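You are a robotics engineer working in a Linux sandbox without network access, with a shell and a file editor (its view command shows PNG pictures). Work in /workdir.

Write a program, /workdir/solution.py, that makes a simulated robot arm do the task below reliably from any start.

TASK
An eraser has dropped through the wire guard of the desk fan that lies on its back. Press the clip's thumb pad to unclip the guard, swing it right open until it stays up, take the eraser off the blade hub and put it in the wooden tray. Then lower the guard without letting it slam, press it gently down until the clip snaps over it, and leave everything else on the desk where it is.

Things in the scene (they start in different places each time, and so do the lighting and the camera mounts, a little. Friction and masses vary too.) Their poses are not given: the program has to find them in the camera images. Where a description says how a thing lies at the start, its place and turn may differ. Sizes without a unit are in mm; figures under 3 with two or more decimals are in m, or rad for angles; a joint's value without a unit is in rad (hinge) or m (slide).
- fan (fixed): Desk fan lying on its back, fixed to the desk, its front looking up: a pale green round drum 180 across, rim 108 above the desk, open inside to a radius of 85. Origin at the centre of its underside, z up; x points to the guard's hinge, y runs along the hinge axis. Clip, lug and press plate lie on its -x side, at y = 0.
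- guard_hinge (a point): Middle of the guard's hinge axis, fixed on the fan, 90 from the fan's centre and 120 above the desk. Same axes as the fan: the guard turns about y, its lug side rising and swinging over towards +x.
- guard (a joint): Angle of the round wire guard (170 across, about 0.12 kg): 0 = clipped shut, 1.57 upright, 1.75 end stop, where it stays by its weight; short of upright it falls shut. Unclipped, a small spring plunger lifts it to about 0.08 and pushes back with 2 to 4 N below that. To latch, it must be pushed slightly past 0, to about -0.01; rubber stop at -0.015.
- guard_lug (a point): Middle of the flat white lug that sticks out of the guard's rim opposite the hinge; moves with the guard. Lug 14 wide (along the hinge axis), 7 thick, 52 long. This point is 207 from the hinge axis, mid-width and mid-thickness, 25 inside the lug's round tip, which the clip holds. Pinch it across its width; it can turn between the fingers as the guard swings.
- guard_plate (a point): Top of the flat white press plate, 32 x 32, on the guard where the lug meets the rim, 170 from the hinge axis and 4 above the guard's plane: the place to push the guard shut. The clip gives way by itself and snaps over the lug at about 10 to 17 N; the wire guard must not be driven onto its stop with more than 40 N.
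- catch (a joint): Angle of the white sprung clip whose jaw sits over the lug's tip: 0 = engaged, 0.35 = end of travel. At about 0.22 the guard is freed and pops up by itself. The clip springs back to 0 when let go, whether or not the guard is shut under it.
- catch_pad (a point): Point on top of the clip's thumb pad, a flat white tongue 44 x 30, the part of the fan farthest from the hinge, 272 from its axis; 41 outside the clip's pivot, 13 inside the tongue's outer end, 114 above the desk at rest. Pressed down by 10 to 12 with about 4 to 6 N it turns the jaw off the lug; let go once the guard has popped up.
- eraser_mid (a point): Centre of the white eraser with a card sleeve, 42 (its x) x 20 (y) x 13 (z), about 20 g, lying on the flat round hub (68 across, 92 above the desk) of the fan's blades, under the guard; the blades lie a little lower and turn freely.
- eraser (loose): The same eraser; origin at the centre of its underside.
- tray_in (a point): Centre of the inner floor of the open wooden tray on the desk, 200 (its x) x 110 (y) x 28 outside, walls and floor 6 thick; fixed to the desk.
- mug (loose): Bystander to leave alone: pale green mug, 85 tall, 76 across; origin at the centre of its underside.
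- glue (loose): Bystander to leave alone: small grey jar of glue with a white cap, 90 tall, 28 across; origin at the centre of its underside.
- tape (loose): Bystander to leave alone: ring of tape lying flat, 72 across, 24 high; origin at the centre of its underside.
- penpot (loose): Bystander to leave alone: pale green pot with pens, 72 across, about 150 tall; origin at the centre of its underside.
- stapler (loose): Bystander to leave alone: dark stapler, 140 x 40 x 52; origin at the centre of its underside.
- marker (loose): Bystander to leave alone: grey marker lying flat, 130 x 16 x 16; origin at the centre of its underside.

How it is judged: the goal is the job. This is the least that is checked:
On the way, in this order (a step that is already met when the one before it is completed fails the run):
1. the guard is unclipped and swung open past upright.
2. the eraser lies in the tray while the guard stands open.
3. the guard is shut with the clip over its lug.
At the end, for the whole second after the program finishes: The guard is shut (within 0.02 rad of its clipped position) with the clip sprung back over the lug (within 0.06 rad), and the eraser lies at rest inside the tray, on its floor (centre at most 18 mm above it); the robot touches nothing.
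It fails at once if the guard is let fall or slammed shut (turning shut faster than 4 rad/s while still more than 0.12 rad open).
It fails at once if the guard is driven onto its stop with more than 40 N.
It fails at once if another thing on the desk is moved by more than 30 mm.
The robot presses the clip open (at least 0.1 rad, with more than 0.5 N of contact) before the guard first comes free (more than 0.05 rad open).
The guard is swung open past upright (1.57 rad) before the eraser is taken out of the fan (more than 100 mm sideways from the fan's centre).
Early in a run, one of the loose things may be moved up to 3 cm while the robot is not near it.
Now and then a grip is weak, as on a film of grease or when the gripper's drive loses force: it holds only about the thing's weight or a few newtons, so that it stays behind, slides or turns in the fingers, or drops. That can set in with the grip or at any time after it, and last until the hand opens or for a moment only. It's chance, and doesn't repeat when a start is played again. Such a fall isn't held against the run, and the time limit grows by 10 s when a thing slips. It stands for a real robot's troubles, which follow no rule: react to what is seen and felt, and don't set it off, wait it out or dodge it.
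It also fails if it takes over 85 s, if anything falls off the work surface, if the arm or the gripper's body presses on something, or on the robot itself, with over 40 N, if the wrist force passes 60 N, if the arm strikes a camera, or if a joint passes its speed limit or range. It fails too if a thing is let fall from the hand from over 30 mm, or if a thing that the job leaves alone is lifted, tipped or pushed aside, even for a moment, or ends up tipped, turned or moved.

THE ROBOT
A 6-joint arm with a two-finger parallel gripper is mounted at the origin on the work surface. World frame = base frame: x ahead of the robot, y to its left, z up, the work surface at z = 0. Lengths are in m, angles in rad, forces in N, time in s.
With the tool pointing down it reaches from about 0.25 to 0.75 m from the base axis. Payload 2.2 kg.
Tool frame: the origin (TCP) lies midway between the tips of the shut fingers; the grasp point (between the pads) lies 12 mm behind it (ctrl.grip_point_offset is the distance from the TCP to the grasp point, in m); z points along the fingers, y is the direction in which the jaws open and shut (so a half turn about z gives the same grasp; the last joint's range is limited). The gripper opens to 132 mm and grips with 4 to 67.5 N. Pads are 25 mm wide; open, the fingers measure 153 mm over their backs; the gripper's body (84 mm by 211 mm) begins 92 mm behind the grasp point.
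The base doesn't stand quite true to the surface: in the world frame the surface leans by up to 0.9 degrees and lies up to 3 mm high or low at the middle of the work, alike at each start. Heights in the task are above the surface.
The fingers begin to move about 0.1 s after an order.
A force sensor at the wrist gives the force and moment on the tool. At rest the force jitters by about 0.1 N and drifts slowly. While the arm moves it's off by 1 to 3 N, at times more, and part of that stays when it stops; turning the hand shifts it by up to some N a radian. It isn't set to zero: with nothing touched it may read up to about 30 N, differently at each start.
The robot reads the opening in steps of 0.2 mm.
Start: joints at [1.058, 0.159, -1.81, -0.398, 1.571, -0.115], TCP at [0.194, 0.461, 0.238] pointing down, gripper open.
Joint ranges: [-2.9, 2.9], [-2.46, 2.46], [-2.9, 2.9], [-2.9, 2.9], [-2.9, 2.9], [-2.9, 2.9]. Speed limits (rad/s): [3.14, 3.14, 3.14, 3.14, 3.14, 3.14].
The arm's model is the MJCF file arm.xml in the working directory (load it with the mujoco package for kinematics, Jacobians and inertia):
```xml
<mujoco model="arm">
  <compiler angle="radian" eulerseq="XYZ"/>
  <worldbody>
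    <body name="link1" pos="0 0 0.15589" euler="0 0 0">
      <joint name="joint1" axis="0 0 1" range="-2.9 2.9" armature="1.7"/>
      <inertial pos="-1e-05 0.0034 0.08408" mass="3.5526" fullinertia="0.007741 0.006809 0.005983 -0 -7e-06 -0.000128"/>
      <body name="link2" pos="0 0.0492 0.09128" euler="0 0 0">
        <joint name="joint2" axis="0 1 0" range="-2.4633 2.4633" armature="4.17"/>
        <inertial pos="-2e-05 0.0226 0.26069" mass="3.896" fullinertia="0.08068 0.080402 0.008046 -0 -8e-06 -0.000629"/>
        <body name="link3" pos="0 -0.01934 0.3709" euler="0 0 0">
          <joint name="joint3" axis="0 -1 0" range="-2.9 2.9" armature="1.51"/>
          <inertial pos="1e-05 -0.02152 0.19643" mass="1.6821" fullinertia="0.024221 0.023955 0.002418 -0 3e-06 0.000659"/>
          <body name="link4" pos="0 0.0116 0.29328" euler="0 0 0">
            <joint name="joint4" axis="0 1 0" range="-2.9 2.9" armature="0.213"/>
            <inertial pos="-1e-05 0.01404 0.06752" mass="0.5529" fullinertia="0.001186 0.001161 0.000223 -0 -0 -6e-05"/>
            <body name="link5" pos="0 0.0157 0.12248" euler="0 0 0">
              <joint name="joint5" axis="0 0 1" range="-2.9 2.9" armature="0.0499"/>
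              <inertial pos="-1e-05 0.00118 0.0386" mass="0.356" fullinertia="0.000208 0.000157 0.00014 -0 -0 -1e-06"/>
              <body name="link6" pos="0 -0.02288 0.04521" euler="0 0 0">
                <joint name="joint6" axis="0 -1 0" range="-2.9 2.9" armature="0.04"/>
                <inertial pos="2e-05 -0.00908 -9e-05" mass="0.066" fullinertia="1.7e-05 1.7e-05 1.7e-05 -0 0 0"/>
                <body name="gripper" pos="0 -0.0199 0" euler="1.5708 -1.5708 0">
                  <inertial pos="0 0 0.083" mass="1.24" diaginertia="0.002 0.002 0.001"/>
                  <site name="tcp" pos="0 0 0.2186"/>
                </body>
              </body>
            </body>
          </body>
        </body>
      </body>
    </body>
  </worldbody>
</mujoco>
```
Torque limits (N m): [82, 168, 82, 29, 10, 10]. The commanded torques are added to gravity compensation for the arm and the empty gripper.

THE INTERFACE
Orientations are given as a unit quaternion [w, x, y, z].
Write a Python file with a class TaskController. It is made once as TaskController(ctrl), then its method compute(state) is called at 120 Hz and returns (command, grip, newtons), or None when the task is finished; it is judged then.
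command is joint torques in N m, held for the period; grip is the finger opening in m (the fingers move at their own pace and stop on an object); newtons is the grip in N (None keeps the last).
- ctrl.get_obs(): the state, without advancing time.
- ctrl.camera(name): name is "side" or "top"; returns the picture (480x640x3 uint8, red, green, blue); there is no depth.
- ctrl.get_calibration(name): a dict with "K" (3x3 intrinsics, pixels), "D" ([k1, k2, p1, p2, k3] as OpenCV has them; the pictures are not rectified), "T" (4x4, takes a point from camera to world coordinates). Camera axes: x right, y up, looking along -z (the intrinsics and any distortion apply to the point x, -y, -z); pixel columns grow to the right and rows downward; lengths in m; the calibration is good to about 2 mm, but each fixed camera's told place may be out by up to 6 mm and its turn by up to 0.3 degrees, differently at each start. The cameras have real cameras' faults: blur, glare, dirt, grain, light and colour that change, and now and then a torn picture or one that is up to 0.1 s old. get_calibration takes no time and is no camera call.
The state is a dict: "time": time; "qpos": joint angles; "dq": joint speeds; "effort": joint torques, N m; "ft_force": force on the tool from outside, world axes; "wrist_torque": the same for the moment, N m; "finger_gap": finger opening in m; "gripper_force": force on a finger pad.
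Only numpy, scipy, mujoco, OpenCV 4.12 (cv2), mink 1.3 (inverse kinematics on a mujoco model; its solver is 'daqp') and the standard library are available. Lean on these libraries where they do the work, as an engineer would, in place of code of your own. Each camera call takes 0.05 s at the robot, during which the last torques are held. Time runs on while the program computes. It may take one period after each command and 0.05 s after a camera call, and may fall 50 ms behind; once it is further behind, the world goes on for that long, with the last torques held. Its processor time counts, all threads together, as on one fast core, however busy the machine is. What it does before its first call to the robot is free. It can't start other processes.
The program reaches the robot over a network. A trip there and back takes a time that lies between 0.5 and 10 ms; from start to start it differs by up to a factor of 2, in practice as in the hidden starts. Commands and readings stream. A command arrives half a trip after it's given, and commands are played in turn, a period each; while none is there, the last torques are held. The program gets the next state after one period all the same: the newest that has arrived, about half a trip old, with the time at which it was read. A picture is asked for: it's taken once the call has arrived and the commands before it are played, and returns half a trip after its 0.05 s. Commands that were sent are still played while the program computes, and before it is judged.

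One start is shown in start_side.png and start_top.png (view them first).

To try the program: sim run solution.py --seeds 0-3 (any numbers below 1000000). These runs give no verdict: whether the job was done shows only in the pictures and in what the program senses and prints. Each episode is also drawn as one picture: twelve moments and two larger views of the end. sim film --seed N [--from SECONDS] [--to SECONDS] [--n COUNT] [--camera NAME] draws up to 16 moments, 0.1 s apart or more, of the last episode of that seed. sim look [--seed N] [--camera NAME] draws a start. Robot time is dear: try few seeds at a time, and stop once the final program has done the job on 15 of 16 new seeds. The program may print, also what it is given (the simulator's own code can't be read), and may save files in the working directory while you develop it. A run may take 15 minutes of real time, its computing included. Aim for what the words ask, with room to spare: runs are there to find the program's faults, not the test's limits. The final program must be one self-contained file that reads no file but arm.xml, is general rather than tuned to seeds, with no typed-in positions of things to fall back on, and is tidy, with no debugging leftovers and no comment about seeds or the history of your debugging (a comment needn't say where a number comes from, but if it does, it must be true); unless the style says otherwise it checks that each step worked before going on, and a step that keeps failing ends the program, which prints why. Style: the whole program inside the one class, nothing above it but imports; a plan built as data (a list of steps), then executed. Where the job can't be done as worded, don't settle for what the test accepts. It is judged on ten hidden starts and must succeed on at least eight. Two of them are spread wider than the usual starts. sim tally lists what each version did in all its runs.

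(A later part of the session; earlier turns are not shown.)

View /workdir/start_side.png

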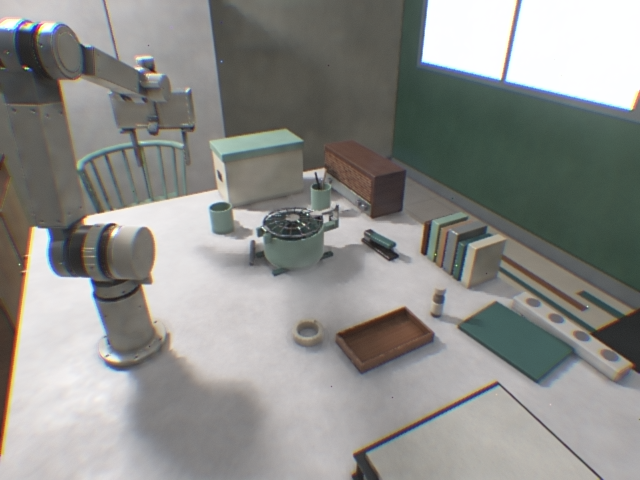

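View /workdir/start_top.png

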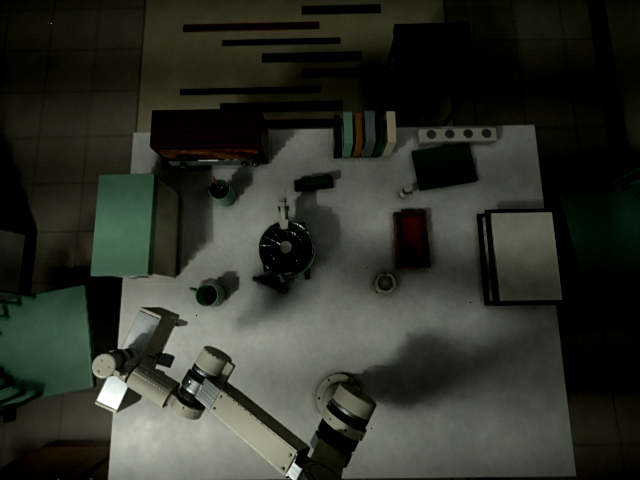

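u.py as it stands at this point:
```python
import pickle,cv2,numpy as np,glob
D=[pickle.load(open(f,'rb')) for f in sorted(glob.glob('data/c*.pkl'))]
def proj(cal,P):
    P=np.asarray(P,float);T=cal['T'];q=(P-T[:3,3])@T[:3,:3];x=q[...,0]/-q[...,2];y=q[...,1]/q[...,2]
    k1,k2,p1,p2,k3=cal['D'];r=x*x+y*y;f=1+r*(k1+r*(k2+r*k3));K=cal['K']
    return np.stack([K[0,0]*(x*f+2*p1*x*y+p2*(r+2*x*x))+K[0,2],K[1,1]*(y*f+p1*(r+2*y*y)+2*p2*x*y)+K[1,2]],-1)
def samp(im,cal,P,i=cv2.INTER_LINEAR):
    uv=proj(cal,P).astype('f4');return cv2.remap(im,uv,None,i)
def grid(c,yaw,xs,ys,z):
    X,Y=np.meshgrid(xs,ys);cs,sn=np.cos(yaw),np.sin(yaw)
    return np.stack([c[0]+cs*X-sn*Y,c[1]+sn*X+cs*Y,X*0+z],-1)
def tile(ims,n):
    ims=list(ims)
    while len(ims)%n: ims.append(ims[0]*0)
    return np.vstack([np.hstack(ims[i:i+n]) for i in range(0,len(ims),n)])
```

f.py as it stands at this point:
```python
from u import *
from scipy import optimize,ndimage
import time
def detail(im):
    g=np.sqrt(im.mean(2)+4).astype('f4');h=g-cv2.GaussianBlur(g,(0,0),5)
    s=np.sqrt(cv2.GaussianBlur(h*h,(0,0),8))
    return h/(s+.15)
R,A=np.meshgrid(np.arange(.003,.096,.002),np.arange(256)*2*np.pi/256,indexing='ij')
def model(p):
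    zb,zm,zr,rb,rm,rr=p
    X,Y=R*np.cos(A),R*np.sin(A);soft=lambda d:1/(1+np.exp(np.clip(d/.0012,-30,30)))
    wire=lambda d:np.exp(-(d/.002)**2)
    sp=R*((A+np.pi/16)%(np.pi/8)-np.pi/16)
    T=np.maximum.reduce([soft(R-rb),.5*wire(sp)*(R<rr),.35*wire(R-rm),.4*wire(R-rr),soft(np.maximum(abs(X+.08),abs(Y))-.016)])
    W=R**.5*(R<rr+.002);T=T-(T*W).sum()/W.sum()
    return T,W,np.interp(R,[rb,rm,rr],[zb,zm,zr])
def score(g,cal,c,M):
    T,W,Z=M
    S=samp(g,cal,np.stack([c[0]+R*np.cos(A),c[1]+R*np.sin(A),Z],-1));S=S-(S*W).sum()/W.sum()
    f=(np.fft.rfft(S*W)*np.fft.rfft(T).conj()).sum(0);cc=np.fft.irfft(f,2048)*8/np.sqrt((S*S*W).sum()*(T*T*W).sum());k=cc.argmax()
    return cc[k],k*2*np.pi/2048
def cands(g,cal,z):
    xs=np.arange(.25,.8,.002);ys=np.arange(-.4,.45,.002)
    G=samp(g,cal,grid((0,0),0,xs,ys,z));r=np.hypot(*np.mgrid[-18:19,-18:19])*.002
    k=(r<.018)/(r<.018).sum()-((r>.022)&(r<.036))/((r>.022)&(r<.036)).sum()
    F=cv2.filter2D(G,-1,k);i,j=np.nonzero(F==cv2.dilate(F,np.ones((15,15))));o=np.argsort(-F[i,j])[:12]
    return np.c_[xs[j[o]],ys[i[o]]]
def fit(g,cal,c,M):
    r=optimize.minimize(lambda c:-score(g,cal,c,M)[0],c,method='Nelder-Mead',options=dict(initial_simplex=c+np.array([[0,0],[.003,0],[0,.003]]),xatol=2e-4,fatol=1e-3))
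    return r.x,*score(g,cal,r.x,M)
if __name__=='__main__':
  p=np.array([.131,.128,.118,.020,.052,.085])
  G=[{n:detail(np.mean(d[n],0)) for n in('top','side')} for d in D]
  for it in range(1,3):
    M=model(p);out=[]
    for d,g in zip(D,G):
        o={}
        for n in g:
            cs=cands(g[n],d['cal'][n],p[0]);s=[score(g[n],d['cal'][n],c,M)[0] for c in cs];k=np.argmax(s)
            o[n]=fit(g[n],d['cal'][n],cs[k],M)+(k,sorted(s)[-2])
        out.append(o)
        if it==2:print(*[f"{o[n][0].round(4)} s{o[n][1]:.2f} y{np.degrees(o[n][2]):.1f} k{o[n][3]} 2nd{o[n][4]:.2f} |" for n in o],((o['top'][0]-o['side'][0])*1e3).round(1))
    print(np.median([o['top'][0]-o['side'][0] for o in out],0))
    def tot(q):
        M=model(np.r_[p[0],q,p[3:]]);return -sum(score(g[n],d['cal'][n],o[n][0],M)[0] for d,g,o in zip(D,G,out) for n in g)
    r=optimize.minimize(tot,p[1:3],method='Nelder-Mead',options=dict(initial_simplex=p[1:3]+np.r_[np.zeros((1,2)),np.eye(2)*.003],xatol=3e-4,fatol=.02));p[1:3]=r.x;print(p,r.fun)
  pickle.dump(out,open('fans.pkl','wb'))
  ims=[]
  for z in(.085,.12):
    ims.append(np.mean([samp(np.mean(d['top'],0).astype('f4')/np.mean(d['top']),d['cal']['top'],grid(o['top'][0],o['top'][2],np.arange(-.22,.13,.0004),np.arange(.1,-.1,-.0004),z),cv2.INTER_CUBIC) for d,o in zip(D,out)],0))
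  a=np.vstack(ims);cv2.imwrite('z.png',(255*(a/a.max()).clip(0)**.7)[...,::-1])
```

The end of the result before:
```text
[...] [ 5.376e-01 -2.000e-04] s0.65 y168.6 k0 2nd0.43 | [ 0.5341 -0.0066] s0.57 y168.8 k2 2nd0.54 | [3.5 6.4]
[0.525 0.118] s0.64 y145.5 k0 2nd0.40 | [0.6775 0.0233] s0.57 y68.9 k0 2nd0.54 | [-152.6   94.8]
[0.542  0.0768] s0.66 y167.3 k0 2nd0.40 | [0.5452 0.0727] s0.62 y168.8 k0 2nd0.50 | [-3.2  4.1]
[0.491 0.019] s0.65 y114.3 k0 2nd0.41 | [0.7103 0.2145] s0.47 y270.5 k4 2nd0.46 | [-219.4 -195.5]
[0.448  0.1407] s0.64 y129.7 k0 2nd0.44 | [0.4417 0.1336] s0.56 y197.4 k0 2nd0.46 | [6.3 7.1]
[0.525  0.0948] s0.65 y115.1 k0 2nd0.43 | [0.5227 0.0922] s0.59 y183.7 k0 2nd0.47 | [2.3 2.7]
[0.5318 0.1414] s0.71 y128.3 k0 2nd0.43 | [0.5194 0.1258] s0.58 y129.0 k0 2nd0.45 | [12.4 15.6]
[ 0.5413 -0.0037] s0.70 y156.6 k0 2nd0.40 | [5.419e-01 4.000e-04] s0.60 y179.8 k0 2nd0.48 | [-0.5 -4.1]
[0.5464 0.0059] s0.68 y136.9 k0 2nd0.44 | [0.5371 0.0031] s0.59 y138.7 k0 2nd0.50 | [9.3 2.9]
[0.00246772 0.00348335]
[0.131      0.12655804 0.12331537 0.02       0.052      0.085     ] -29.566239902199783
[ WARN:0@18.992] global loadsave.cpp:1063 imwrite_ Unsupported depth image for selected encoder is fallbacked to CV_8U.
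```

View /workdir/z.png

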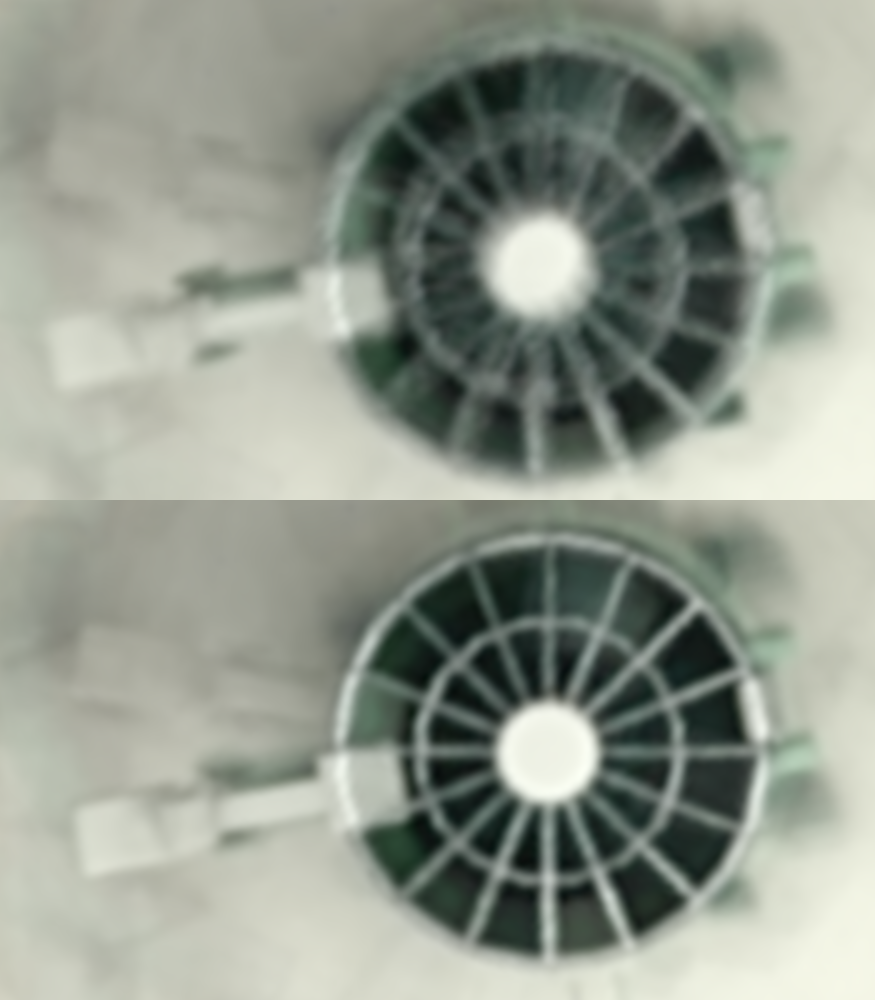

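```bash
cd /workdir; python - <<'E'
s=open('f.py').read()
s=s.replace("((A+np.pi/16)%(np.pi/8)-np.pi/16)","(A%(np.pi/8)-np.pi/16)")
s=s.replace("W=R**.5*(R<rr+.002)","W=R*(R<rr+.002)*(R>.012)")
s=s.replace("cs=cands(g[n],d['cal'][n],p[0]);","cs=cands(g[n],d['cal'][n],p[0]) if n=='top' else o['top'][0]+np.mgrid[-3:4,-4:5].reshape(2,-1).T*.004;")
s=s.replace(".5*wire(sp)",".7*wire(sp)")
open('f.py','w').write(s)
E
OMP_NUM_THREADS=1 python f.py
```

View /workdir/z.png

```text
[0.00223853 0.00194544]
[0.131      0.12601715 0.12149036 0.02       0.052      0.085     ] -27.425585077051554
[0.549  0.1545] s0.57 y150.3 k0 2nd0.23 | [0.541  0.1496] s0.52 y150.3 k12 2nd0.47 | [8.  4.9]
[0.5513 0.0959] s0.68 y177.0 k0 2nd0.23 | [0.5565 0.0803] s0.51 y177.2 k36 2nd0.43 | [-5.2 15.5]
[ 0.482  -0.0158] s0.63 y126.7 k0 2nd0.26 | [ 0.4845 -0.0103] s0.55 y127.1 k41 2nd0.48 | [-2.5 -5.5]
[0.5602 0.0186] s0.65 y137.5 k0 2nd0.21 | [0.5588 0.011 ] s0.55 y137.5 k29 2nd0.46 | [1.4 7.6]
[ 0.519  -0.0125] s0.60 y177.5 k0 2nd0.27 | [ 0.5202 -0.007 ] s0.43 y178.2 k32 2nd0.35 | [-1.2 -5.5]
[0.5131 0.0955] s0.63 y208.7 k0 2nd0.27 | [0.5104 0.0916] s0.57 y208.5 k21 2nd0.46 | [2.7 3.9]
[0.4971 0.1268] s0.62 y178.2 k0 2nd0.25 | [0.5037 0.1353] s0.31 y178.6 k51 2nd0.28 | [-6.6 -8.4]
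[0.5374 0.1551] s0.63 y148.2 k0 2nd0.21 | [0.5346 0.1602] s0.53 y148.0 k23 2nd0.46 | [ 2.8 -5. ]
[0.5157 0.1173] s0.52 y208.3 k0 2nd0.27 | [0.5125 0.1118] s0.57 y207.9 k21 2nd0.52 | [3.2 5.4]
[0.5211 0.0793] s0.65 y202.7 k0 2nd0.22 | [0.5082 0.0781] s0.48 y203.0 k4 2nd0.38 | [12.9  1.2]
[0.5847 0.0366] s0.65 y163.1 k0 2nd0.25 | [0.5816 0.0444] s0.55 y163.1 k24 2nd0.46 | [ 3.1 -7.8]
[0.5234 0.0685] s0.67 y177.2 k0 2nd0.19 | [0.5214 0.0706] s0.58 y177.7 k32 2nd0.51 | [ 2.  -2.1]
[0.5142 0.1364] s0.68 y139.0 k3 2nd0.27 | [0.5247 0.1441] s0.51 y139.0 k60 2nd0.44 | [-10.5  -7.7]
[0.5077 0.135 ] s0.70 y182.8 k1 2nd0.29 | [0.4989 0.1292] s0.50 y182.6 k12 2nd0.45 | [8.8 5.8]
[ 0.5185 -0.0325] s0.68 y203.6 k0 2nd0.23 | [ 0.516  -0.0414] s0.49 y203.4 k20 2nd0.42 | [2.4 8.9]
[0.5379 0.    ] s0.68 y157.5 k0 2nd0.22 | [ 0.5345 -0.0057] s0.51 y157.5 k21 2nd0.45 | [3.4 5.7]
[0.5251 0.1178] s0.66 y156.6 k0 2nd0.20 | [0.5323 0.1203] s0.48 y157.0 k50 2nd0.43 | [-7.2 -2.5]
[0.542  0.0766] s0.64 y178.4 k0 2nd0.23 | [0.5459 0.0725] s0.50 y178.8 k39 2nd0.45 | [-3.9  4.1]
[0.4908 0.019 ] s0.65 y125.3 k0 2nd0.23 | [0.4907 0.0234] s0.42 y125.3 k32 2nd0.32 | [ 0.1 -4.4]
[0.4479 0.1408] s0.61 y141.0 k0 2nd0.25 | [0.4421 0.1336] s0.50 y140.4 k20 2nd0.45 | [5.8 7.2]
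[0.525  0.0951] s0.67 y193.9 k0 2nd0.23 | [0.5232 0.0926] s0.56 y194.4 k21 2nd0.48 | [1.9 2.5]
[0.5317 0.1414] s0.69 y139.4 k0 2nd0.25 | [0.5199 0.1254] s0.49 y139.0 k0 2nd0.42 | [11.8 16. ]
[ 0.5415 -0.0039] s0.67 y167.7 k0 2nd0.23 | [0.5419 0.0014] s0.46 y168.8 k32 2nd0.42 | [-0.4 -5.3]
[0.5465 0.0059] s0.65 y148.2 k0 2nd0.26 | [0.5375 0.0033] s0.51 y149.2 k12 2nd0.46 | [9.  2.6]
[0.00222945 0.00257153]
[0.131      0.12610248 0.12172784 0.02       0.052      0.085     ] -27.55256417287954
[ WARN:0@20.663] global loadsave.cpp:1063 imwrite_ Unsupported depth image for selected encoder is fallbacked to CV_8U.
```

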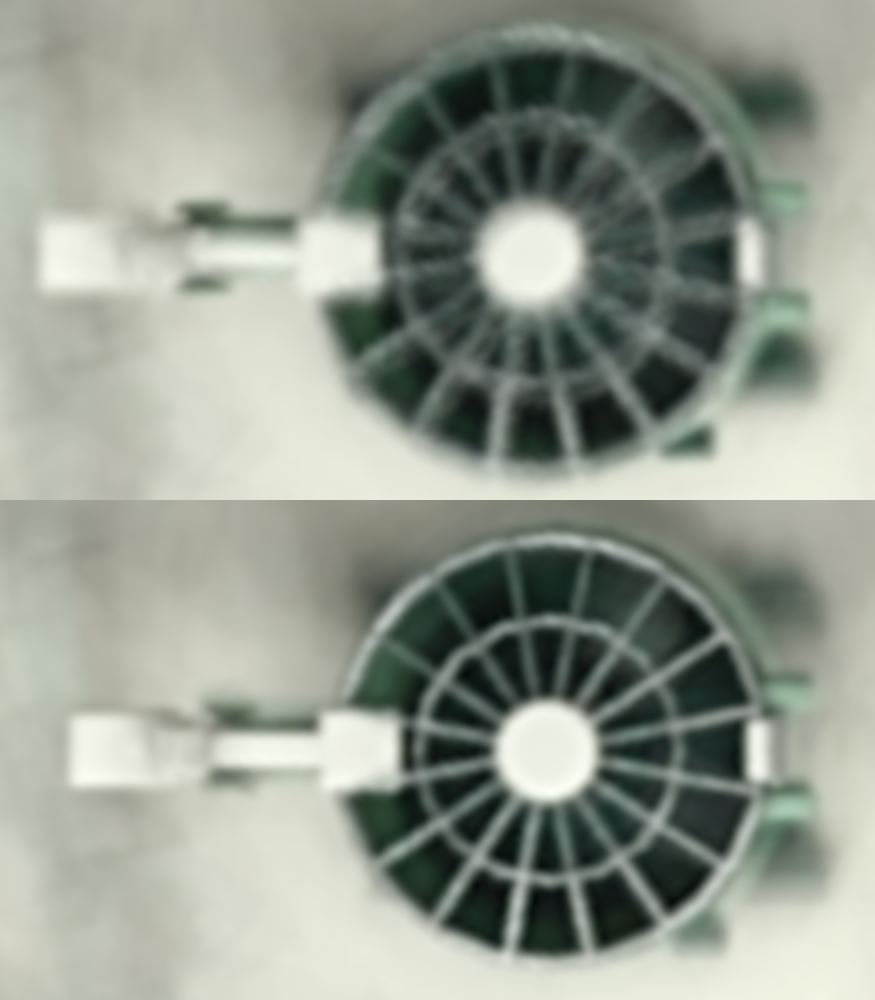

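```bash
cd /workdir; cat > t.py <<'E'
from u import *
import time
def tray(d):
    xs=np.arange(.15,.85,.005);ys=np.arange(-.6,.6,.005);P=grid((0,0),0,xs,ys,.016);maps=[]
    for n in('top','side'):
        G=samp(np.mean(d[n],0).astype('f4'),d['cal'][n],P);L=np.log(G+8);red=L[...,0]-L[...,1]/2-L[...,2]/2
        maps.append(np.clip((red-np.median(red))/.3,0,1))
    X,Y=np.meshgrid(*[np.arange(-28,29)*.005]*2);best=(-9,)
    for a in np.arange(0,np.pi,np.pi/36):
        e=np.maximum(abs(X*np.cos(a)+Y*np.sin(a))-.1,abs(Y*np.cos(a)-X*np.sin(a))-.055)
        i=e<0;o=(e>.005)&(e<.025);F=cv2.filter2D(maps[0]+maps[1],-1,i/i.sum()-o/o.sum())/2
        _,m,_,l=cv2.minMaxLoc(F)
        if m>best[0]:
            F2=F.copy();cv2.circle(F2,l,25,0,-1);best=(m,xs[l[0]],ys[l[1]],a,F2.max())
    return best,maps
ims=[]
for d in D:
    t=time.process_time();b,m=tray(d);print(np.round(b,3),round(time.process_time()-t,2))
    im=np.dstack([m[0],m[1],m[0]*0]);im=(im*255).astype('u1')
    cv2.polylines(im,[cv2.boxPoints((((b[1]-.15)/.005,(b[2]+.6)/.005),(40,22),np.degrees(b[3]))).round().astype(int)],True,(0,0,255));ims.append(im)
cv2.imwrite('z.png',tile(ims,8))
E
python t.py; python - <<'E'
import mujoco,numpy as np
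m=mujoco.MjModel.from_xml_path('/workdir/arm.xml');d=mujoco.MjData(m);d.qpos=[1.058, 0.159, -1.81, -0.398, 1.571, -0.115];mujoco.mj_forward(m,d)
print(d.site_xmat.reshape(3,3).round(3),d.xpos.round(3),mujoco.__version__)
M=np.zeros((6,6));print(d.M if hasattr(d,'M') else d.qM); print(mujoco.mj_fullM.__doc__)
E
```

View /workdir/z.png

```text
[ 0.821  0.56  -0.365  2.88   0.174] 0.5
[ 0.823  0.525 -0.3    0.     0.153] 0.41
[ 0.684  0.52  -0.33   2.967  0.15 ] 0.43
[ 0.823  0.53  -0.25   0.     0.202] 0.4
[ 0.831  0.55  -0.325  2.967  0.184] 0.4
[ 0.91   0.42  -0.27   0.     0.194] 0.4
[ 0.792  0.39  -0.305  0.175  0.181] 0.4
[ 0.837  0.495 -0.37   0.     0.181] 0.4
[ 0.316  0.41  -0.34   2.967  0.142] 0.4
[ 0.745  0.485 -0.26   2.88   0.156] 0.44
[ 0.834  0.45  -0.265  0.     0.157] 0.4
[ 0.723  0.59  -0.21   0.     0.156] 0.4
[ 0.847  0.42  -0.24   0.     0.151] 0.4
[ 0.74   0.635 -0.21   0.175  0.199] 0.4
[ 0.786  0.555 -0.39   2.88   0.147] 0.4
[ 0.696  0.555 -0.18   0.175  0.152] 0.4
[ 0.798  0.355 -0.225  0.175  0.187] 0.4
[ 0.897  0.56  -0.355  0.     0.189] 0.4
[ 0.724  0.4   -0.285  0.175  0.166] 0.41
[ 0.826  0.37  -0.225  0.     0.162] 0.4
[ 0.835  0.415 -0.225  2.967  0.151] 0.4
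[ 0.622  0.57  -0.205  0.     0.168] 0.4
[ 0.823  0.4   -0.31   2.88   0.151] 0.4
[ 0.854  0.465 -0.36   0.     0.236] 0.4
[[ 0.387  0.922 -0.   ]
 [ 0.922 -0.387 -0.   ]
 [-0.    -0.    -1.   ]] [[ 0.     0.     0.   ]
 [ 0.     0.     0.156]
 [-0.043  0.024  0.247]
 [ 0.003  0.066  0.613]
 [ 0.125  0.307  0.5  ]
 [ 0.172  0.422  0.5  ]
 [ 0.194  0.461  0.477]
 [ 0.194  0.461  0.457]] 3.10.0
[ 2.36459116e+00 -9.96737709e-02  5.35670585e+00 -2.41291842e-02
 -4.30902230e-01  2.06636781e+00  9.01928825e-03  1.34935303e-01
 -1.74275307e-01  2.84551750e-01  7.83127336e-02 -1.47039902e-05
  1.29705421e-05 -4.97997965e-06  7.17424653e-02 -1.01403005e-03
  3.89396358e-07 -2.13184301e-08  1.35917275e-07  1.99306873e-07
  4.10170006e-02]
mj_fullM(m: mujoco._structs.MjModel, d: mujoco._structs.MjData, dst: typing.Annotated[numpy.typing.NDArray[numpy.float64], "[m, n]", "flags.writeable", "flags.c_contiguous"]) -> None

Convert sparse inertia matrix into full (i.e. dense) matrix.
```

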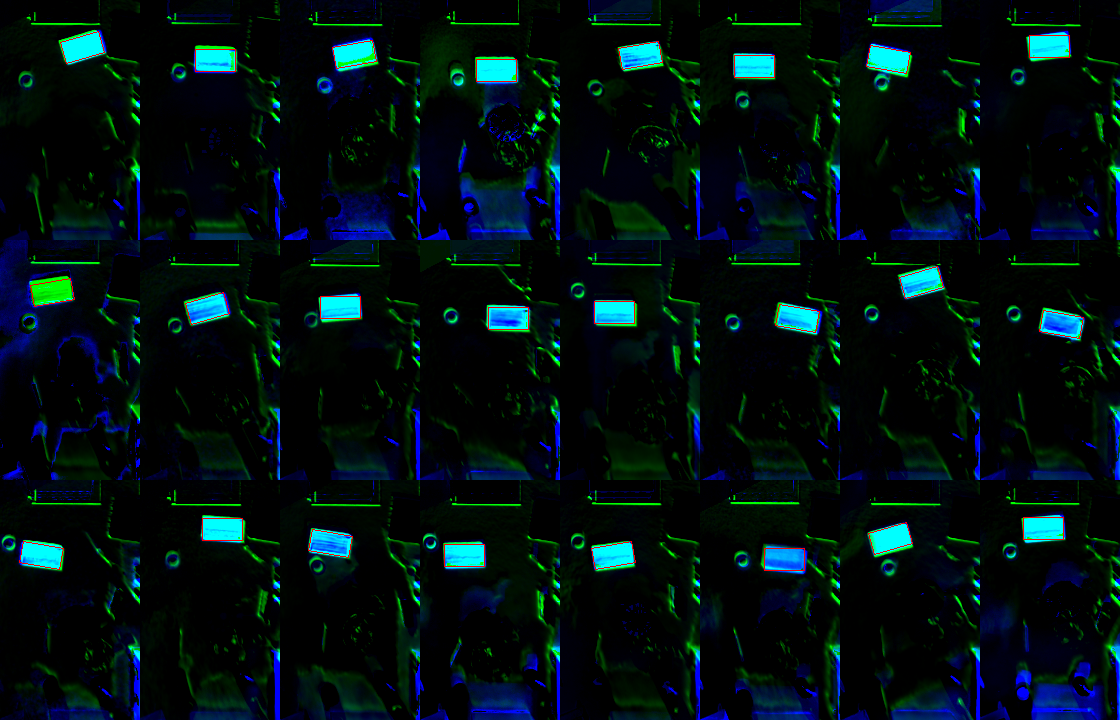

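```bash
cd /workdir; mkdir -p logs; cat > solution.py <<'E'
import cv2
import mink
import mujoco
import numpy as np
from scipy.optimize import minimize
from scipy.spatial.transform import Rotation


class TaskController:
    class Failed(Exception):
        """A step's check came out wrong."""

    DT = 1 / 120
    CAMERAS = ("top", "side")
    HINGE = np.array([0.090, 0.0, 0.120])
    GUARD_CENTRE = 0.0935
    PLATE, PLATE_EDGE, LUG = 0.170, 0.186, 0.209
    PAD = np.array([-0.186, 0.0, 0.114])
    POPPED, OPEN = 0.08, 1.74
    BANDWIDTH = np.array([22.0, 22.0, 22.0, 26.0, 32.0, 26.0])
    TORQUE_LIMIT = np.array([82.0, 168.0, 82.0, 29.0, 10.0, 10.0])
    FRICTION = np.zeros(6)

    def __init__(self, ctrl):
        cv2.setNumThreads(1)
        self.ctrl = ctrl
        self.model = mujoco.MjModel.from_xml_path("arm.xml")
        self.config = mink.Configuration(self.model)
        self.data = mujoco.MjData(self.model)
        self.task = mink.FrameTask("tcp", "site", position_cost=1.0, orientation_cost=0.3)
        self.limits = [mink.ConfigurationLimit(self.model), mink.VelocityLimit(self.model, {f"joint{i + 1}": 2.5 for i in range(6)})]
        self.guard_model = self.make_guard_model()
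        self.calibration = {name: ctrl.get_calibration(name) for name in self.CAMERAS}
        self.state = ctrl.get_obs()
        self.config.update(self.state["qpos"])
        self.speed_ref, self.accel_ref, self.integral = np.zeros((3, 6))
        hand = self.config.get_transform_frame_to_world("tcp", "site").as_matrix()
        self.pose = np.r_[hand[:3, 3], np.arctan2(hand[1, 0], hand[0, 0]), 0.0]
        self.force = np.array(self.state["ft_force"])
        self.gap, self.newtons = 0.06, 30.0
        self.plan = [self.find_fan, self.feel_fan, self.unclip, self.open_guard, self.peek, self.lower_guard, self.latch]
        self.runner = self.execute()

    def compute(self, state):
        self.state = state
        self.force += 0.4 * (state["ft_force"] - self.force)
        if next(self.runner, "done") == "done":
            return None
        return self.servo(), self.gap, self.newtons

    def execute(self):
        for step in self.plan:
            try:
                yield from step()
                print(f"{self.state['time']:5.1f} s  {step.__name__}: done")
            except self.Failed as why:
                print(step.__name__, why)
                return

    def require(self, condition, why):
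        if not condition:
            raise self.Failed(why)

    def find_fan(self):
        pictures = yield from self.look()
        detail = {name: self.detail(pictures[name]) for name in self.CAMERAS}
        score, centre, yaw = max((self.match_guard(detail["top"], "top", c) for c in self.badge_candidates(detail["top"], "top")), key=lambda m: m[0])
        top = self.refine_guard(detail["top"], "top", centre)
        near = top[1] + np.mgrid[-4:5, -5:6].reshape(2, -1).T * 0.005
        side = self.refine_guard(detail["side"], "side", max((self.match_guard(detail["side"], "side", c) for c in near), key=lambda m: m[0])[1])
        print(top, side)
        self.fan_yaw = top[2]
        self.fan_axes = Rotation.from_euler("z", self.fan_yaw).as_matrix()
        self.heading = self.fan_yaw - np.pi
        self.fan = np.r_[0.7 * top[1] + 0.3 * side[1], 0.0] + self.fan_axes[:, 0] * (self.GUARD_CENTRE - self.HINGE[0])
        self.seen = top, side

    def feel_fan(self):
        x, y, z = self.fan_axes.T
        f0 = self.fan.copy()
        self.gap, self.newtons = 0.0, 40.0
        plate = self.on_guard(0.0, self.PLATE, 0.004)
        yield from self.move(self.upright(plate + 0.1 * z))
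        yield from self.move(self.upright(plate + 0.012 * z))
        touch = yield from self.probe(-z, 0.025)
        self.fan[2] += touch[2] - plate[2]
        self.gap = 0.044
        yield from self.move(self.upright(self.on_guard(0.0, self.PLATE, 0.03)))
        yield from self.move(self.upright(self.on_guard(0.0, 0.212, 0.03)))
        start = self.upright(self.on_guard(0.0, 0.212, -0.006))
        yield from self.move(start)
        left = yield from self.probe(y, 0.03)
        right = yield from self.probe(-y, 0.045)
        print("width", self.state["finger_gap"] - (left - right) @ y)
        self.fan += y * (((left + right) / 2 - self.fan) @ y)
        yield from self.move(self.upright(self.on_guard(0.0, 0.212, -0.006)))
        yield from self.fingers(0.021, 40.0)
        touch = yield from self.probe(x, 0.03)
        self.fan += x * ((touch - self.on_guard(0.0, self.PLATE_EDGE + 0.0125)) @ x)
        print("felt-seen", (self.fan - f0) @ self.fan_axes * 1e3, self.fan)
        yield from self.move(self.upright(self.on_guard(0.0, self.LUG, -0.006)))
        yield from self.move(self.upright(self.on_guard(0.0, self.LUG, 0.04)))

    def unclip(self):
        z = self.fan_axes[:, 2]
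        pad = self.at_fan(self.PAD)
        self.gap = 0.0
        yield from self.move(self.upright(pad + 0.046 * z))
        yield from self.move(self.upright(pad + 0.005 * z))
        yield from self.push(-z, 0.022, 10.0, 0.02)
        yield from self.wait(0.3)
        yield from self.move(self.upright(pad + 0.06 * z))
        yield from self.look()

    def lug_pose(self, angle, lift=0.0):
        return self.upright(self.on_guard(angle, self.LUG) + [0, 0, lift - self.ctrl.grip_point_offset])

    def swing(self, start, end, seconds):
        for s in self.ramp(seconds):
            self.pose = self.lug_pose(start + s * (end - start))
            yield

    def open_guard(self):
        self.gap = 0.034
        yield from self.move(self.lug_pose(self.POPPED, 0.045))
        yield from self.move(self.lug_pose(self.POPPED))
        yield from self.fingers(0.0, 15.0)
        self.require(self.state["finger_gap"] > 0.01, "no lug")
        yield from self.swing(self.POPPED, self.OPEN, 3.5)
        yield from self.fingers(0.04, 15.0)
        yield from self.move(self.lug_pose(self.OPEN, 0.07))

    def peek(self):
        b = np.arctan2(self.fan[1], self.fan[0]) + 0.7
        yield from self.move([0.4 * np.cos(b), 0.4 * np.sin(b), 0.4, self.heading, 0])
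        yield from self.look()
        yield from self.move(self.lug_pose(self.OPEN, 0.07))

    def lower_guard(self):
        yield from self.move(self.lug_pose(self.OPEN))
        yield from self.fingers(0.0, 15.0)
        self.require(self.state["finger_gap"] > 0.01, "no lug")
        yield from self.swing(self.OPEN, self.POPPED, 3.5)
        yield from self.fingers(0.034, 15.0)
        yield from self.move(self.lug_pose(self.POPPED, 0.045))

    def latch(self):
        z = self.fan_axes[:, 2]
        self.gap = 0.0
        plate = self.on_guard(0.0, self.PLATE, 0.004)
        yield from self.move(self.upright(plate + 0.045 * z))
        yield from self.move(self.upright(plate + 0.02 * z))
        yield from self.push(-z, 0.028, 22.0, 0.012)
        yield from self.wait(0.3)
        yield from self.move(self.upright(plate + 0.15 * z))
        yield from self.look()

    # geometry
    def at_fan(self, point):
        return self.fan + self.fan_axes @ point

    def on_guard(self, angle, radius, above=0.0):
        c, s = np.cos(angle), np.sin(angle)
        return self.at_fan(self.HINGE + [above * s - radius * c, 0.0, above * c + radius * s])

    def upright(self, point):
        return np.r_[point, self.heading, 0.0]

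    @staticmethod
    def hand_axes(pose):
        return Rotation.from_euler("ZYX", [pose[3], pose[4], np.pi]).as_matrix()

    # motion
    def servo(self):
        self.task.set_target(mink.SE3.from_rotation_and_translation(mink.SO3.from_matrix(self.hand_axes(self.pose)), self.pose[:3]))
        speed = mink.solve_ik(self.config, [self.task], self.DT, "daqp", damping=1e-6, limits=self.limits)
        error = self.config.q - self.state["qpos"]
        self.config.integrate_inplace(speed, self.DT)
        accel = np.clip((speed - self.speed_ref) / self.DT, -8, 8)
        self.speed_ref = speed
        self.data.qpos[:] = self.state["qpos"]
        self.data.qvel[:] = speed
        mujoco.mj_forward(self.model, self.data)
        w = self.BANDWIDTH
        self.integral = np.clip(self.integral + 4.0 * error * self.DT, -0.02, 0.02)
        inertia = np.zeros((6, 6))
        mujoco.mj_fullM(self.model, self.data, inertia)
        torque = inertia @ accel + w * (inertia @ (w * (error + self.integral))) + 1.5 * np.sqrt(w) * (inertia @ (np.sqrt(w) * (speed - self.state["dq"])))
        torque += self.FRICTION * np.tanh(speed / 0.01)
        return np.clip(torque, -self.TORQUE_LIMIT, self.TORQUE_LIMIT)

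    def tcp(self):
        self.data.qpos[:] = self.state["qpos"]
        mujoco.mj_kinematics(self.model, self.data)
        return self.data.site("tcp").xpos.copy()

    def ramp(self, seconds):
        t = np.linspace(0, 1, int(seconds / self.DT) + 2)[1:]
        return t ** 3 * (10 - 15 * t + 6 * t * t)

    def wait(self, seconds):
        for _ in range(round(seconds / self.DT)):
            yield

    def move(self, goal):
        start, change = self.pose.copy(), np.asarray(goal) - self.pose
        way = max(np.linalg.norm(change[:3]), 0.25 * np.abs(change[3:]).max())
        for s in self.ramp(max(0.25, way / 0.3, np.sqrt(way / 0.2))):
            self.pose = start + s * change
            yield

    def push(self, direction, reach, newtons, speed):
        yield from self.wait(0.15)
        zero, gone, pace = self.force.copy(), 0.0, 0.0
        while gone < reach:
            if (zero - self.force) @ direction > newtons:
                return True
            pace = min(speed, pace + 0.2 * self.DT)
            gone += pace * self.DT
            self.pose[:3] += direction * pace * self.DT
            yield
        return False

    def probe(self, direction, reach):
        touched = yield from self.push(direction, reach, 3.0, 0.02)
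        self.require(touched, "felt nothing")
        point = self.tcp()
        yield from self.move(np.r_[point - 0.003 * direction, self.pose[3:]])
        return point

    def fingers(self, gap, newtons):
        self.gap, self.newtons = gap, newtons
        yield from self.wait(0.2)
        for _ in range(40):
            before = self.state["finger_gap"]
            yield from self.wait(0.07)
            if abs(self.state["finger_gap"] - before) < 0.0003:
                return

    # vision
    def look(self, frames=3):
        yield from self.wait(0.25)
        shots = {name: [] for name in self.CAMERAS}
        for _ in range(frames):
            for name in self.CAMERAS:
                shots[name].append(self.ctrl.camera(name))
                yield
        return {name: np.sort(shots[name], axis=0)[frames // 2].astype(np.float32) for name in shots}

    def sample(self, image, camera, points):
        cal = self.calibration[camera]
        local = (points - cal["T"][:3, 3]) @ cal["T"][:3, :3]
        x, y = -local[..., 0] / local[..., 2], local[..., 1] / local[..., 2]
        k1, k2, p1, p2, k3 = cal["D"]
        r = x * x + y * y
        radial = 1 + r * (k1 + r * (k2 + r * k3))
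        u = cal["K"][0, 0] * (x * radial + 2 * p1 * x * y + p2 * (r + 2 * x * x)) + cal["K"][0, 2]
        v = cal["K"][1, 1] * (y * radial + 2 * p2 * x * y + p1 * (r + 2 * y * y)) + cal["K"][1, 2]
        return cv2.remap(image, u.astype(np.float32), v.astype(np.float32), cv2.INTER_LINEAR)

    @staticmethod
    def detail(picture):
        grey = np.sqrt(picture.mean(axis=2) + 4)
        fine = grey - cv2.GaussianBlur(grey, (0, 0), 5)
        return fine / (np.sqrt(cv2.GaussianBlur(fine * fine, (0, 0), 8)) + 0.15)

    @staticmethod
    def make_guard_model():
        r, a = np.meshgrid(np.arange(0.013, 0.088, 0.002), np.arange(256) * np.pi / 128, indexing="ij")
        x, y = r * np.cos(a), r * np.sin(a)
        solid = lambda d: 0.5 - 0.5 * np.tanh(d / 0.0024)
        wire = lambda d: np.exp(-(d / 0.002) ** 2)
        shade = np.max([solid(r - 0.020), solid(np.maximum(abs(x + 0.0765), abs(y)) - 0.016),
                        0.7 * wire(r * (a % (np.pi / 8) - np.pi / 16)), 0.35 * wire(r - 0.052), 0.4 * wire(r - 0.085)], axis=0)
        weight = r / r.sum()
        shade -= (shade * weight).sum()
        shade /= np.sqrt((shade ** 2 * weight).sum())
        return np.dstack([x, y, np.interp(r, [0.020, 0.052, 0.085], [0.130, 0.1255, 0.121])]), shade, weight

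    def badge_candidates(self, detail, camera):
        xs, ys = np.arange(0.25, 0.8, 0.002), np.arange(-0.45, 0.45, 0.002)
        x, y = np.meshgrid(xs, ys)
        flat = self.sample(detail, camera, np.dstack([x, y, np.full_like(x, 0.130)]))
        r = np.hypot(*np.mgrid[-18:19, -18:19]) * 0.002
        disc, ring = r < 0.018, (r > 0.022) & (r < 0.036)
        response = cv2.filter2D(flat, -1, disc / disc.sum() - ring / ring.sum())
        peaks = response == cv2.dilate(response, np.ones((15, 15)))
        return np.c_[x[peaks], y[peaks]][np.argsort(-response[peaks])[:25]]

    def match_guard(self, detail, camera, centre):
        points, shade, weight = self.guard_model
        seen = self.sample(detail, camera, points + np.r_[centre, 0.0])
        seen = seen - (seen * weight).sum()
        spectrum = (np.fft.rfft(seen * weight) * np.fft.rfft(shade).conj()).sum(axis=0)
        score = 8 * np.fft.irfft(spectrum, 2048) / np.sqrt((seen ** 2 * weight).sum() + 1e-6)
        return score.max(), centre, score.argmax() * np.pi / 1024

    def refine_guard(self, detail, camera, centre):
        options = {"initial_simplex": centre + 0.003 * np.eye(3, 2), "xatol": 2e-4, "fatol": 1e-3}
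        best = minimize(lambda c: -self.match_guard(detail, camera, c)[0], centre, method="Nelder-Mead", options=options)
        return self.match_guard(detail, camera, best.x)
E
cat > wrap.txt <<'E'

import pickle as _p, os as _o
_Base=TaskController
class TaskController(_Base):
    def __init__(s,c):
        s.log=[];s.pics=[];super().__init__(c)
    def look(s,*a,**k):
        p=yield from super().look(*a,**k)
        s.pics.append((s.state['time'],np.array(s.state['qpos']),{n:v.clip(0,255).astype('u1') for n,v in p.items()}));return p
    def dump(s):
        k=len(_o.listdir('/workdir/logs'));print('log',k)
        keep={n:v for n,v in vars(s).items() if n in('fan','fan_yaw','fan_axes','seen','calibration','tray','tray_yaw','heading','offset','eraser')}
        _p.dump(dict(log=np.array(s.log),pics=s.pics,**keep),open(f'/workdir/logs/l{k:03d}.pkl','wb'))
    def compute(s,st):
        qr=s.config.q.copy();pr=s.pose.copy()
        try: r=super().compute(st)
        except Exception: s.dump();raise
        if r is None: s.dump();return r
        s.log.append(np.r_[st['time'],st['qpos'],qr,st['dq'],r[0],st['ft_force'],st['finger_gap'],st['gripper_force'],pr,s.tcp(),s.speed_ref,s.gap,s.newtons])
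        return r
E
cat > go <<'E'
#!/bin/bash
cd /workdir; cat solution.py wrap.txt > dev.py; sim run dev.py --seeds $1
E
chmod +x go; ./go 1; python -c "import matplotlib"
```

```text
seed 1: ran (17.49 s, 0.18 s of it while the program computed)
  peaks (forces smoothed over 0.04 s; joint_speed as a share of its limit): {'wrist_N': 19.4, 'joint_speed': 0.4}
  printed:
    (np.float64(0.6644337594401402), array([0.55143127, 0.09582843]), np.float64(3.089437306801681)) (np.float64(0.5135669277460049), array([0.55707221, 0.0814449 ]), np.float64(3.0925052683774528))
      0.6 s  find_fan: done
    width 0.013698466290144845
    felt-seen [-3.51227053  2.74285685 -0.88514158] [ 0.55299282  0.0887736  -0.00088514]
     11.4 s  feel_fan: done
     14.7 s  unclip: done
    open_guard no lug
    log 0
seed 1 drawn, picture: /workdir/pics/film_25_1.png
1 run
Traceback (most recent call last):
  File "<string>", line 1, in <module>
    import matplotlib
ModuleNotFoundError: No module named 'matplotlib'
```

```bash
cd /workdir; cat > p.py <<'E'
import pickle,sys,numpy as np,cv2
k=int(sys.argv[1]);d=pickle.load(open(f'logs/l{k:03d}.pkl','rb'));L=d['log']
if len(sys.argv)>2: L=L[(L[:,0]>float(sys.argv[2]))&(L[:,0]<float(sys.argv[3]))]
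t=L[:,0];A=d['fan_axes']
rows=[('qerr mrad',(L[:,7:13]-L[:,1:7])*1e3),('tau',L[:,19:25]),('F fan',(L[:,25:28]-L[0,25:28])@A),('gap mm,gripF',L[:,28:30]*[1e3,1]),('tcp err mm',(L[:,35:38]-L[:,30:33])@A*1e3),('tcp mm',(L[:,35:38]-d['fan'])@A*1e3)]
W,H=1700,230;out=[];col=[(0,0,255),(0,160,0),(255,0,0),(0,170,200),(200,0,200),(90,90,90)]
for n,Y in rows:
    im=np.full((H,W,3),255,'u1');lo,hi=Y.min(),Y.max()+1e-6;fy=lambda y:H-15-(y-lo)/(hi-lo)*(H-30);fx=lambda x:50+(x-t[0])/(t[-1]-t[0])*(W-60)
    st=min([s for s in(.1,.2,.5,1,2,5,10,20,50,100,200) if (hi-lo)/s<9])
    for v in np.arange(np.ceil(lo/st)*st,hi,st): cv2.line(im,(50,int(fy(v))),(W,int(fy(v))),(225,)*3);cv2.putText(im,f'{v:.1f}',(0,int(fy(v))+4),0,.4,(0,0,0))
    for v in np.arange(np.ceil(t[0]),t[-1],1 if t[-1]-t[0]<35 else 2): cv2.line(im,(int(fx(v)),0),(int(fx(v)),H),(225,)*3);cv2.putText(im,f'{v:.0f}',(int(fx(v)),H-2),0,.4,(0,0,0))
    for i in range(Y.shape[1]): cv2.polylines(im,[np.c_[fx(t),fy(Y[:,i])].astype('i4')],False,col[i],1,cv2.LINE_AA)
    cv2.putText(im,n,(60,14),0,.5,(0,0,0));out.append(im)
cv2.imwrite('z.png',np.vstack(out))
E
python p.py 0
```

View /workdir/z.png

View /workdir/pics/film_25_1.png

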